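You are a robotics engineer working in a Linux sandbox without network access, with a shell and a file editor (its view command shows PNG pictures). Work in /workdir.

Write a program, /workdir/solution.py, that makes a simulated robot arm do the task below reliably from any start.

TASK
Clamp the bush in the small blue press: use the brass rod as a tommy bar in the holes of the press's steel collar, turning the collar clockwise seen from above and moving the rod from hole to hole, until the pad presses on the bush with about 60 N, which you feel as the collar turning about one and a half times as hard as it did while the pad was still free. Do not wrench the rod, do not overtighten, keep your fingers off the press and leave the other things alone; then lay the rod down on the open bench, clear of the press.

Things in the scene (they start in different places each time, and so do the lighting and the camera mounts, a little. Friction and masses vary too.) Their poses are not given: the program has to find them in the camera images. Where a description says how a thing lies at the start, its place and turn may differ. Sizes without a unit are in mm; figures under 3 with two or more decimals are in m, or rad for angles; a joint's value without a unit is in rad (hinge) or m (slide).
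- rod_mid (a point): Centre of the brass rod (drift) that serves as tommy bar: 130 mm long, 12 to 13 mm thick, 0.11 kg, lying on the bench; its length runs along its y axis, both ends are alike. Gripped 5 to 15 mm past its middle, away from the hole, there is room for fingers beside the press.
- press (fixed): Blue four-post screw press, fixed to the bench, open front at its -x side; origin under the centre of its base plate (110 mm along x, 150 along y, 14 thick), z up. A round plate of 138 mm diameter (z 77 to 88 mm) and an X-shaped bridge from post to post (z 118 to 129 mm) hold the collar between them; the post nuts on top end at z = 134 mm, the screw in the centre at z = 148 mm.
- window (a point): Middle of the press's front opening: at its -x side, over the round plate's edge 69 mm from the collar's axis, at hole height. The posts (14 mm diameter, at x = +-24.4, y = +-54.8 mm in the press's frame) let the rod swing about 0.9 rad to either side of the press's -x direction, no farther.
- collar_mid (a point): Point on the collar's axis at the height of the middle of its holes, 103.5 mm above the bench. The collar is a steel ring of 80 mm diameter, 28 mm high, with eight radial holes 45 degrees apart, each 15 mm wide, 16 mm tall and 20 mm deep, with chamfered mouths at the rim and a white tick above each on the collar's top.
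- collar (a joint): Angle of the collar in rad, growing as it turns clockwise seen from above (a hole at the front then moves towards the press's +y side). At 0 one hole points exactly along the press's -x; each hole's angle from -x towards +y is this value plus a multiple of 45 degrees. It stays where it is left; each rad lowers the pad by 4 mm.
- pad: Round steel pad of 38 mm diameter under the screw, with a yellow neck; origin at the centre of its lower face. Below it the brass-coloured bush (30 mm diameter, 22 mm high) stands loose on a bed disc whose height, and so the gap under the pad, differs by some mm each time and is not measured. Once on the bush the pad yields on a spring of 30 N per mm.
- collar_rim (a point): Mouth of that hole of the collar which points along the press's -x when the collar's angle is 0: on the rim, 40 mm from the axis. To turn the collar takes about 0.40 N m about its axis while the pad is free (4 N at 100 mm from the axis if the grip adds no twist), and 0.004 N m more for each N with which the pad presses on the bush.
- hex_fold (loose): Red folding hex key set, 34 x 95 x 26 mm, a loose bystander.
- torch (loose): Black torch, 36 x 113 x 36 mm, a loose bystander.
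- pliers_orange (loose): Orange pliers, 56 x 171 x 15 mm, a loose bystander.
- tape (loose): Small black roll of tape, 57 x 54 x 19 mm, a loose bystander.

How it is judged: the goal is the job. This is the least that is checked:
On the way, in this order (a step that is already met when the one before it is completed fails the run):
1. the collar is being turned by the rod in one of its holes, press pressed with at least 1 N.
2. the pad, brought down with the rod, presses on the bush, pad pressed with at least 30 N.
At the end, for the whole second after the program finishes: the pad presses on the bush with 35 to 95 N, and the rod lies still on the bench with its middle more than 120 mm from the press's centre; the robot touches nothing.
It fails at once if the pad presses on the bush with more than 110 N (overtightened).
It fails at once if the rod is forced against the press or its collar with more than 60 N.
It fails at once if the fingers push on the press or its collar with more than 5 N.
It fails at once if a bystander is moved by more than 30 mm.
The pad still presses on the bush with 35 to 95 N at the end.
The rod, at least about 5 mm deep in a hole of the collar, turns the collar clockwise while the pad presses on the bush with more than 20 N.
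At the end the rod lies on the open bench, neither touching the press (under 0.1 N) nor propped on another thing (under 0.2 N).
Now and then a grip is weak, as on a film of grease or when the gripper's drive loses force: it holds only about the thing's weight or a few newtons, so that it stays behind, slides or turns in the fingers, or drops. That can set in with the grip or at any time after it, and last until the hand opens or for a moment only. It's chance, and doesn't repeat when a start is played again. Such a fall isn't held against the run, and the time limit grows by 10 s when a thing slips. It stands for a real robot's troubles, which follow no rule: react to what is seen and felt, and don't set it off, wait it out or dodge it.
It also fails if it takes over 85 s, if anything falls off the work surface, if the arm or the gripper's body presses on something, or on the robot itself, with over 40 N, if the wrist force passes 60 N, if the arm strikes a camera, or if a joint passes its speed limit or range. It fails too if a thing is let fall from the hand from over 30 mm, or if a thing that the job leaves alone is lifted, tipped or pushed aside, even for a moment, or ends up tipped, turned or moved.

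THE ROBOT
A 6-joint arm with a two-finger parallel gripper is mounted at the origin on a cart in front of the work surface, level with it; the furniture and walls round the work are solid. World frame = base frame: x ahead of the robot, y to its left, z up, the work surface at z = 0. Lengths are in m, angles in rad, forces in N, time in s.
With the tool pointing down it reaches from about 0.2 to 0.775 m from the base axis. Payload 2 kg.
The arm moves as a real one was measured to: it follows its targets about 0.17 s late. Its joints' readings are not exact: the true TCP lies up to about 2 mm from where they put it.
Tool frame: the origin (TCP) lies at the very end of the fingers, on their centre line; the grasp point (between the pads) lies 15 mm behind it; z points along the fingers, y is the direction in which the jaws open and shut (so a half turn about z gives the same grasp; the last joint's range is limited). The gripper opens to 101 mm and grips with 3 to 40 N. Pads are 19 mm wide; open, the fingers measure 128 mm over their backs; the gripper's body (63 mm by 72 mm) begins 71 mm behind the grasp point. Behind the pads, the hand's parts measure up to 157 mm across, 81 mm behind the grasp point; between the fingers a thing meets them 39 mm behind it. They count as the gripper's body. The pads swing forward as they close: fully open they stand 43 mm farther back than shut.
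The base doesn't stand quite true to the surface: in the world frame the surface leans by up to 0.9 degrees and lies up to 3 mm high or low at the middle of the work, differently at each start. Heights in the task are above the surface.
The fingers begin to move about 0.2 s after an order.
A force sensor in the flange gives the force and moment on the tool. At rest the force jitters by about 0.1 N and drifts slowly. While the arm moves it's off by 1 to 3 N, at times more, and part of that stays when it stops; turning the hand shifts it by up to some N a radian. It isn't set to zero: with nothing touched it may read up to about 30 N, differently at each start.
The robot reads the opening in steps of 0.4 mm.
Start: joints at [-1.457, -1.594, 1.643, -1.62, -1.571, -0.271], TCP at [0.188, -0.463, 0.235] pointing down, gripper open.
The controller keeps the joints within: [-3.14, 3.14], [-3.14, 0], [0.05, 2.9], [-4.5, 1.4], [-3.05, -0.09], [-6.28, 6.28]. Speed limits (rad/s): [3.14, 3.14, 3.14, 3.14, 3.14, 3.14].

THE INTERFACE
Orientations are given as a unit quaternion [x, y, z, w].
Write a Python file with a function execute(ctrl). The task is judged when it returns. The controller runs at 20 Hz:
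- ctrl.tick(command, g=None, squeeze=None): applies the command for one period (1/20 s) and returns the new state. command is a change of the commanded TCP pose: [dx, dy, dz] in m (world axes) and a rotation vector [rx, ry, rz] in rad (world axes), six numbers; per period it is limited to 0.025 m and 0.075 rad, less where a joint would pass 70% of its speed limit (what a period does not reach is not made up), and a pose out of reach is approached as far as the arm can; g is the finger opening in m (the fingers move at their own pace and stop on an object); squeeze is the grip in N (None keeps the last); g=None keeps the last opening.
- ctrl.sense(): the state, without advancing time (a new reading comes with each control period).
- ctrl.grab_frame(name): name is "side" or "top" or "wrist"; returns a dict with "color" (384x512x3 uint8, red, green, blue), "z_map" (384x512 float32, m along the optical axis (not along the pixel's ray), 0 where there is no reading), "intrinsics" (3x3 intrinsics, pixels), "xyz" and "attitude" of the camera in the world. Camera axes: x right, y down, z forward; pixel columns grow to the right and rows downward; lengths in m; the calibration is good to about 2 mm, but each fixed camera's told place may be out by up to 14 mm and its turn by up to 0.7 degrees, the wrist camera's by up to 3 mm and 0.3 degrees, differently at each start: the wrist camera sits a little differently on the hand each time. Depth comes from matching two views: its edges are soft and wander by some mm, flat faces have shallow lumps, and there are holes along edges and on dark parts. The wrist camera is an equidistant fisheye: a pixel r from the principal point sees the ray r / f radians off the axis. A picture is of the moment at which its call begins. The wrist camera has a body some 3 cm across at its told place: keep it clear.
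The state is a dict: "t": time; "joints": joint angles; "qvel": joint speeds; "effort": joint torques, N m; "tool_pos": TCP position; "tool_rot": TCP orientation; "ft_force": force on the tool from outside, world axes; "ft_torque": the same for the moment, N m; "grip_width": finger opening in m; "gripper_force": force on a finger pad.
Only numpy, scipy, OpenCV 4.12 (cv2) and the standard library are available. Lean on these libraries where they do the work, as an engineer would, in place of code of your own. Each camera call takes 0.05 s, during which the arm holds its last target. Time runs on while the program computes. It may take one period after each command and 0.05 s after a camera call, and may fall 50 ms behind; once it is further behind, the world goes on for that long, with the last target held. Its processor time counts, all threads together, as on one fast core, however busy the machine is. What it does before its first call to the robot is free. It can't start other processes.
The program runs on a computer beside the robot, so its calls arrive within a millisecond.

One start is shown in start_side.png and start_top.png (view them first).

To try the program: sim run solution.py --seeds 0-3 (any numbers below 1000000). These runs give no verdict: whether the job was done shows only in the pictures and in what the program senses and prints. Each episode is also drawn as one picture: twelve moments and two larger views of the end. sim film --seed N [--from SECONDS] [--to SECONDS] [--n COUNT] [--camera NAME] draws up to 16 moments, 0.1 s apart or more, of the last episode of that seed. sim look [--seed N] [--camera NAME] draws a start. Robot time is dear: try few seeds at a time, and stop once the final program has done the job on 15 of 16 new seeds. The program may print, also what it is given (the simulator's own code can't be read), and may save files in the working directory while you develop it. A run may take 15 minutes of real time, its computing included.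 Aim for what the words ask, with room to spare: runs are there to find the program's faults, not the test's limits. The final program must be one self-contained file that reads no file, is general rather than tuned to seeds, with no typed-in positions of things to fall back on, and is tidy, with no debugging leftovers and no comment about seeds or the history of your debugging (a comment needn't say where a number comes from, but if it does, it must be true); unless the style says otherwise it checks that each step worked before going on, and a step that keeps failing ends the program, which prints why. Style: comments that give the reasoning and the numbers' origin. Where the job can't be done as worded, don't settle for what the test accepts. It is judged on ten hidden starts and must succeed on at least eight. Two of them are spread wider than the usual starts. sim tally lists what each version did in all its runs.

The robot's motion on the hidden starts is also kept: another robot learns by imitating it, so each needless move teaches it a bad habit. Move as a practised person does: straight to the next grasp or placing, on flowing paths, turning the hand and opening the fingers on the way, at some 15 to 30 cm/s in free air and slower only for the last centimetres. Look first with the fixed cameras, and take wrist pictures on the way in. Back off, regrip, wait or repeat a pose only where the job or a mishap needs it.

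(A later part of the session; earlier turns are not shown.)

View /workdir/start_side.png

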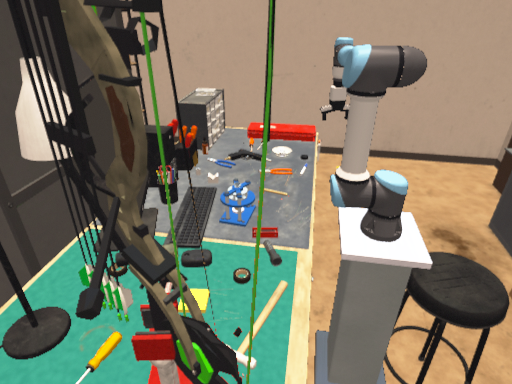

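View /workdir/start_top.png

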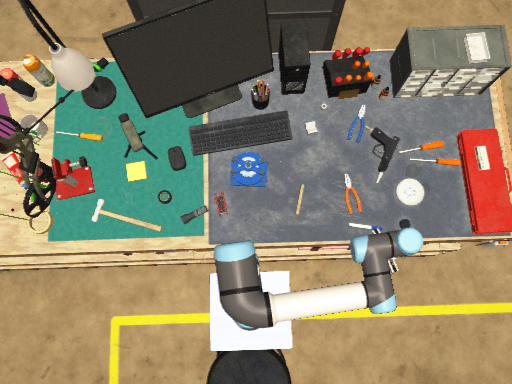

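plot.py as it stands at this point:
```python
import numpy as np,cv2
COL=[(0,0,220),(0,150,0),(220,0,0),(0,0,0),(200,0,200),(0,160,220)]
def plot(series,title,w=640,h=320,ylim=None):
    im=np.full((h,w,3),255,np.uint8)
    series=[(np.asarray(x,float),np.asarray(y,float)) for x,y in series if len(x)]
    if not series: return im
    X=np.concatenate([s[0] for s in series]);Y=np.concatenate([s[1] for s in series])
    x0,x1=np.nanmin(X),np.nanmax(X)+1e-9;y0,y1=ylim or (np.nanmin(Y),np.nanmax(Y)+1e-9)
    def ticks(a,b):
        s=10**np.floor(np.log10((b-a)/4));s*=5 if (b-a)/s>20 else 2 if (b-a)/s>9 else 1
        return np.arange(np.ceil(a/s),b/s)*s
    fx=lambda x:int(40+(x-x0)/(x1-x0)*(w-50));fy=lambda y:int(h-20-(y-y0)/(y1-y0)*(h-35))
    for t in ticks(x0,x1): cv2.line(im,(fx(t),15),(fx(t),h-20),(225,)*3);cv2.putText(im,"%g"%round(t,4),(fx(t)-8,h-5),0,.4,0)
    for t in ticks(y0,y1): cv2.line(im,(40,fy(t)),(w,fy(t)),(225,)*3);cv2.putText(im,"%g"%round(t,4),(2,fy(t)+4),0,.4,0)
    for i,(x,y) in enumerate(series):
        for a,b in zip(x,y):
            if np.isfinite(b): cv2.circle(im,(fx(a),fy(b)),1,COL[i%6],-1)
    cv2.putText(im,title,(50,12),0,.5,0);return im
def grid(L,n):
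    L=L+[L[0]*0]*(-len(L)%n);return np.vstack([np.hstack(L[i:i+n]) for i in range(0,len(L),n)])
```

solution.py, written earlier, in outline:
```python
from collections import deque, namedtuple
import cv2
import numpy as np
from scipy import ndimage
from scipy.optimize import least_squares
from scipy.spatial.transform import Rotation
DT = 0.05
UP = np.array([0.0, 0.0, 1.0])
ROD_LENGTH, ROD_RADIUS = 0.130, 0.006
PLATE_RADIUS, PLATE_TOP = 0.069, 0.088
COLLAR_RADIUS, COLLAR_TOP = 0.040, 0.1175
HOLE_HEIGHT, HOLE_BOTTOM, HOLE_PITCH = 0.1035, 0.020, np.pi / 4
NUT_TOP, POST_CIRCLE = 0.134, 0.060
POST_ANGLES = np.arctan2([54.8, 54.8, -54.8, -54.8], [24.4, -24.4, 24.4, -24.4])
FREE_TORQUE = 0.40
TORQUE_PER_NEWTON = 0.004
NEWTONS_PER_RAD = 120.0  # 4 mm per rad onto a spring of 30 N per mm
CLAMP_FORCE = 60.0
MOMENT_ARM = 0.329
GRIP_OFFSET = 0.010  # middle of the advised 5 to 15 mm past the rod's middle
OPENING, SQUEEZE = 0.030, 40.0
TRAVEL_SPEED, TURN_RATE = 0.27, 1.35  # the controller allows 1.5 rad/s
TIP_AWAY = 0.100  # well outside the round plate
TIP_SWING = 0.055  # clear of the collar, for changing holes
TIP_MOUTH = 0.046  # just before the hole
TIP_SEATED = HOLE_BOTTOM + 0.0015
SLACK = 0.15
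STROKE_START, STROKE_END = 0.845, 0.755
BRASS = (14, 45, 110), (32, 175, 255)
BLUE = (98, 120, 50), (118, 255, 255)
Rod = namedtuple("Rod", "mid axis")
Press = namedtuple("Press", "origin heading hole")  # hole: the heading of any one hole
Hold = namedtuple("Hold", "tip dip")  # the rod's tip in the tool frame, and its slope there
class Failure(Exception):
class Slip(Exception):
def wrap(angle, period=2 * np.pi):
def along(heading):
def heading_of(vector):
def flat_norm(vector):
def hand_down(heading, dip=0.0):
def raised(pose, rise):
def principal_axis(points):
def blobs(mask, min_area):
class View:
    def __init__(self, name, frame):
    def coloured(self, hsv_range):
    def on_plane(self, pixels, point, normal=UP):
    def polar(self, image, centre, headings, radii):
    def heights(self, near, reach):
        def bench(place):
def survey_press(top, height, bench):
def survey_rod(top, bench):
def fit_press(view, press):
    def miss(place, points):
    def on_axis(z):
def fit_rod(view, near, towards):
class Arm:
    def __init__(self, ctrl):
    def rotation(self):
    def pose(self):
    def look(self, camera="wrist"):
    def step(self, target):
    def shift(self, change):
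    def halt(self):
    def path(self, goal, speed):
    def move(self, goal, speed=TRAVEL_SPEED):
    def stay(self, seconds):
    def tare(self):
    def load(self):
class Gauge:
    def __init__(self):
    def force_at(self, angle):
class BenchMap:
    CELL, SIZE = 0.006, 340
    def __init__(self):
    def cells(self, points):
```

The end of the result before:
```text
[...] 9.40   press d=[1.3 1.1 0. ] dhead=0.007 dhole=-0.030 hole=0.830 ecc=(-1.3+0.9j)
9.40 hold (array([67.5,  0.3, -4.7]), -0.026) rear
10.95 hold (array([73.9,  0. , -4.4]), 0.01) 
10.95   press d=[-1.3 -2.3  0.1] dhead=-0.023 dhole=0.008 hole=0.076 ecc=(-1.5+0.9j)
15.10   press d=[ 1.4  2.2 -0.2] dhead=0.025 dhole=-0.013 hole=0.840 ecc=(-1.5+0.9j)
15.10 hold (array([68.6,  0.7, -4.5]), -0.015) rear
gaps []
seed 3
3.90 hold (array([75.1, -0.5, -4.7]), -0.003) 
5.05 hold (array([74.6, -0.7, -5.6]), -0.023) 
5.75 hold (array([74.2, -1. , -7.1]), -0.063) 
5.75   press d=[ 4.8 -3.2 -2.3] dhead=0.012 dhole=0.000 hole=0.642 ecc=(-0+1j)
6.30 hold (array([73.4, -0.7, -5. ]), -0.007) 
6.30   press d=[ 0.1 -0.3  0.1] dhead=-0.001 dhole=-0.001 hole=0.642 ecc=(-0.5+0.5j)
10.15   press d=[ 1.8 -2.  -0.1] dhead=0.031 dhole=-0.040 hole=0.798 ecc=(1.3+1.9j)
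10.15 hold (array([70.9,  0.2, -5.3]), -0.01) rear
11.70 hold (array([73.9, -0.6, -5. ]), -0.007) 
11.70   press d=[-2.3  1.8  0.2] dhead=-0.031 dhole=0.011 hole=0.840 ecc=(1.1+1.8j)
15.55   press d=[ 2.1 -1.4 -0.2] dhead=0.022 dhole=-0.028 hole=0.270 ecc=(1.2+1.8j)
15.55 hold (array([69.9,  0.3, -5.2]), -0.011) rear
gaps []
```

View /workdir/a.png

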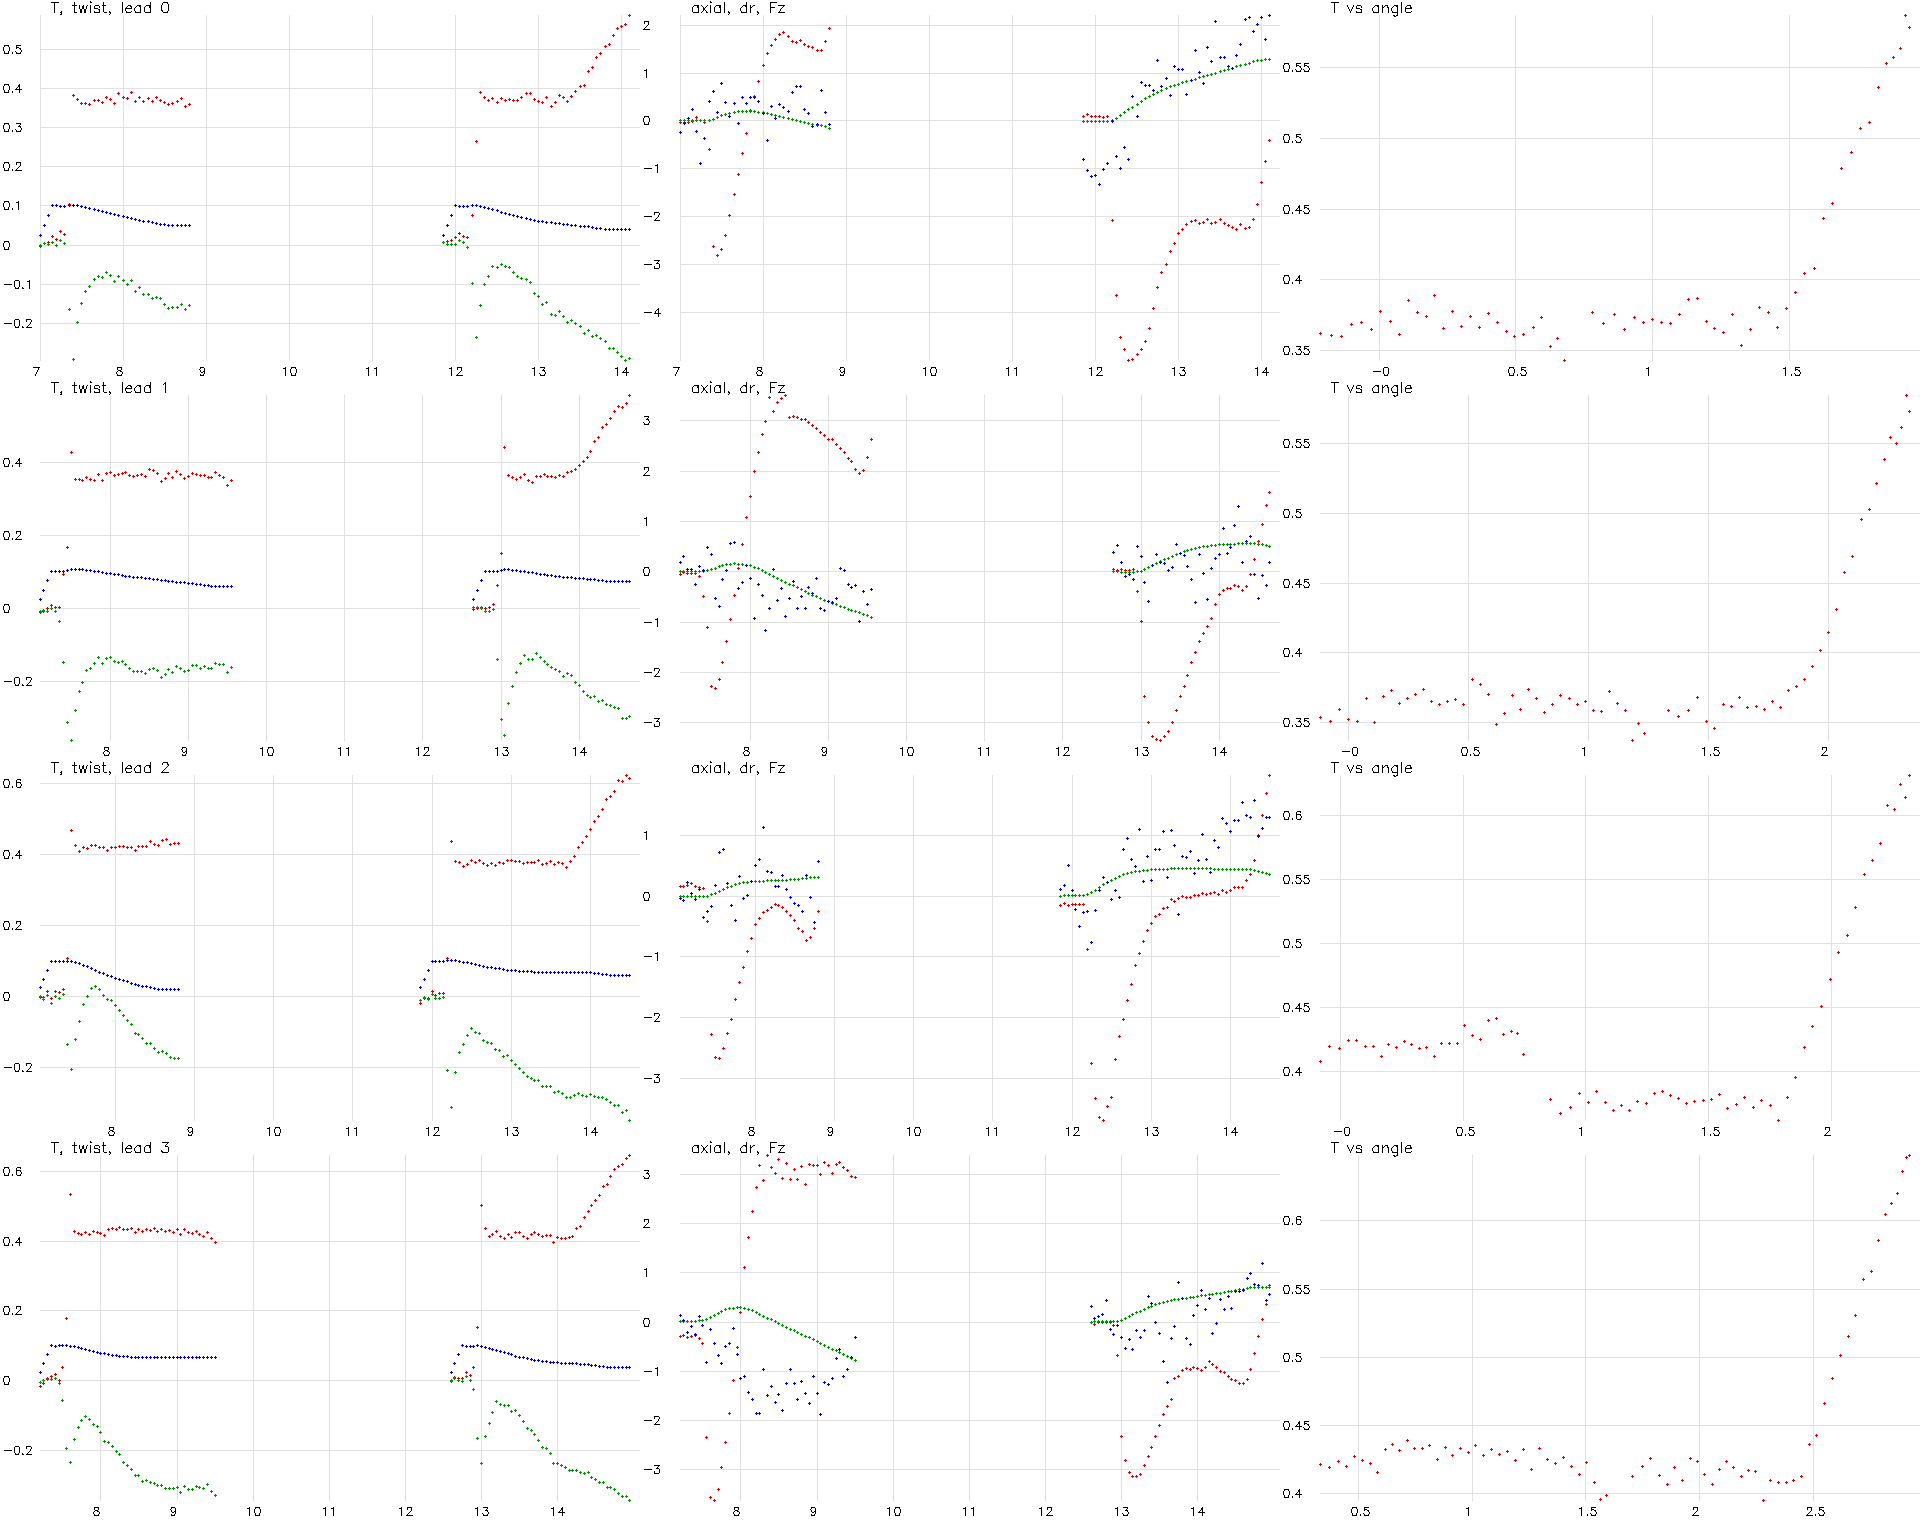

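```bash
cd /workdir; cat > v11.py <<'E'
import pickle,sys
from plot import *
from solution import *
np.set_printoptions(precision=3,suppress=True,linewidth=170,legacy="1.25")
L=[];I=[]
for s in sys.argv[1:]:
    log,F,T,N,G,P=pickle.load(open(f"d/run{s}.pkl","rb"));P=Press(*P)
    g=lambda k:np.array([l[k] for l in log]);t=g("t");p=g("tool_pos");m=Rotation.from_quat(g("tool_rot")).as_matrix();h=np.arctan2(m[:,1,0],m[:,0,0])
    free=(p[:,2]>.03)&np.array(["stroke" not in l["st"] for l in log])
    a=np.gradient(np.gradient(p[:,:2],t,axis=0),t,axis=0);A=np.c_[h*0+1,np.cos(h),np.sin(h),a][free];Y=g("ft_torque")[free]
    c=np.linalg.lstsq(A,Y,rcond=None)[0];r=Y-A@c
    L.append(plot([(t[free],r[:,i]) for i in range(3)],"resid "+s))
    L.append(plot([(t[1:],np.linalg.norm(np.diff(p,axis=0),axis=1)/np.diff(t)),(t,p[:,2]),(t,h/10),(t,m[:,2,0])],"speed z head/10 dip"))
    Mx=g("ft_torque")-np.c_[h*0+1,np.cos(h),np.sin(h),a]@c
    L.append(plot([(t,np.hypot(Mx[:,0],Mx[:,1])/.329),(t,g("ft_force")[:,2]-g("ft_force")[0,2])],"F level, Fz"))
cv2.imwrite("a.png",grid(L,3))
E
python3 v11.py 0 1 2 3
```

View /workdir/a.png

View /workdir/pics/film_22_3.png

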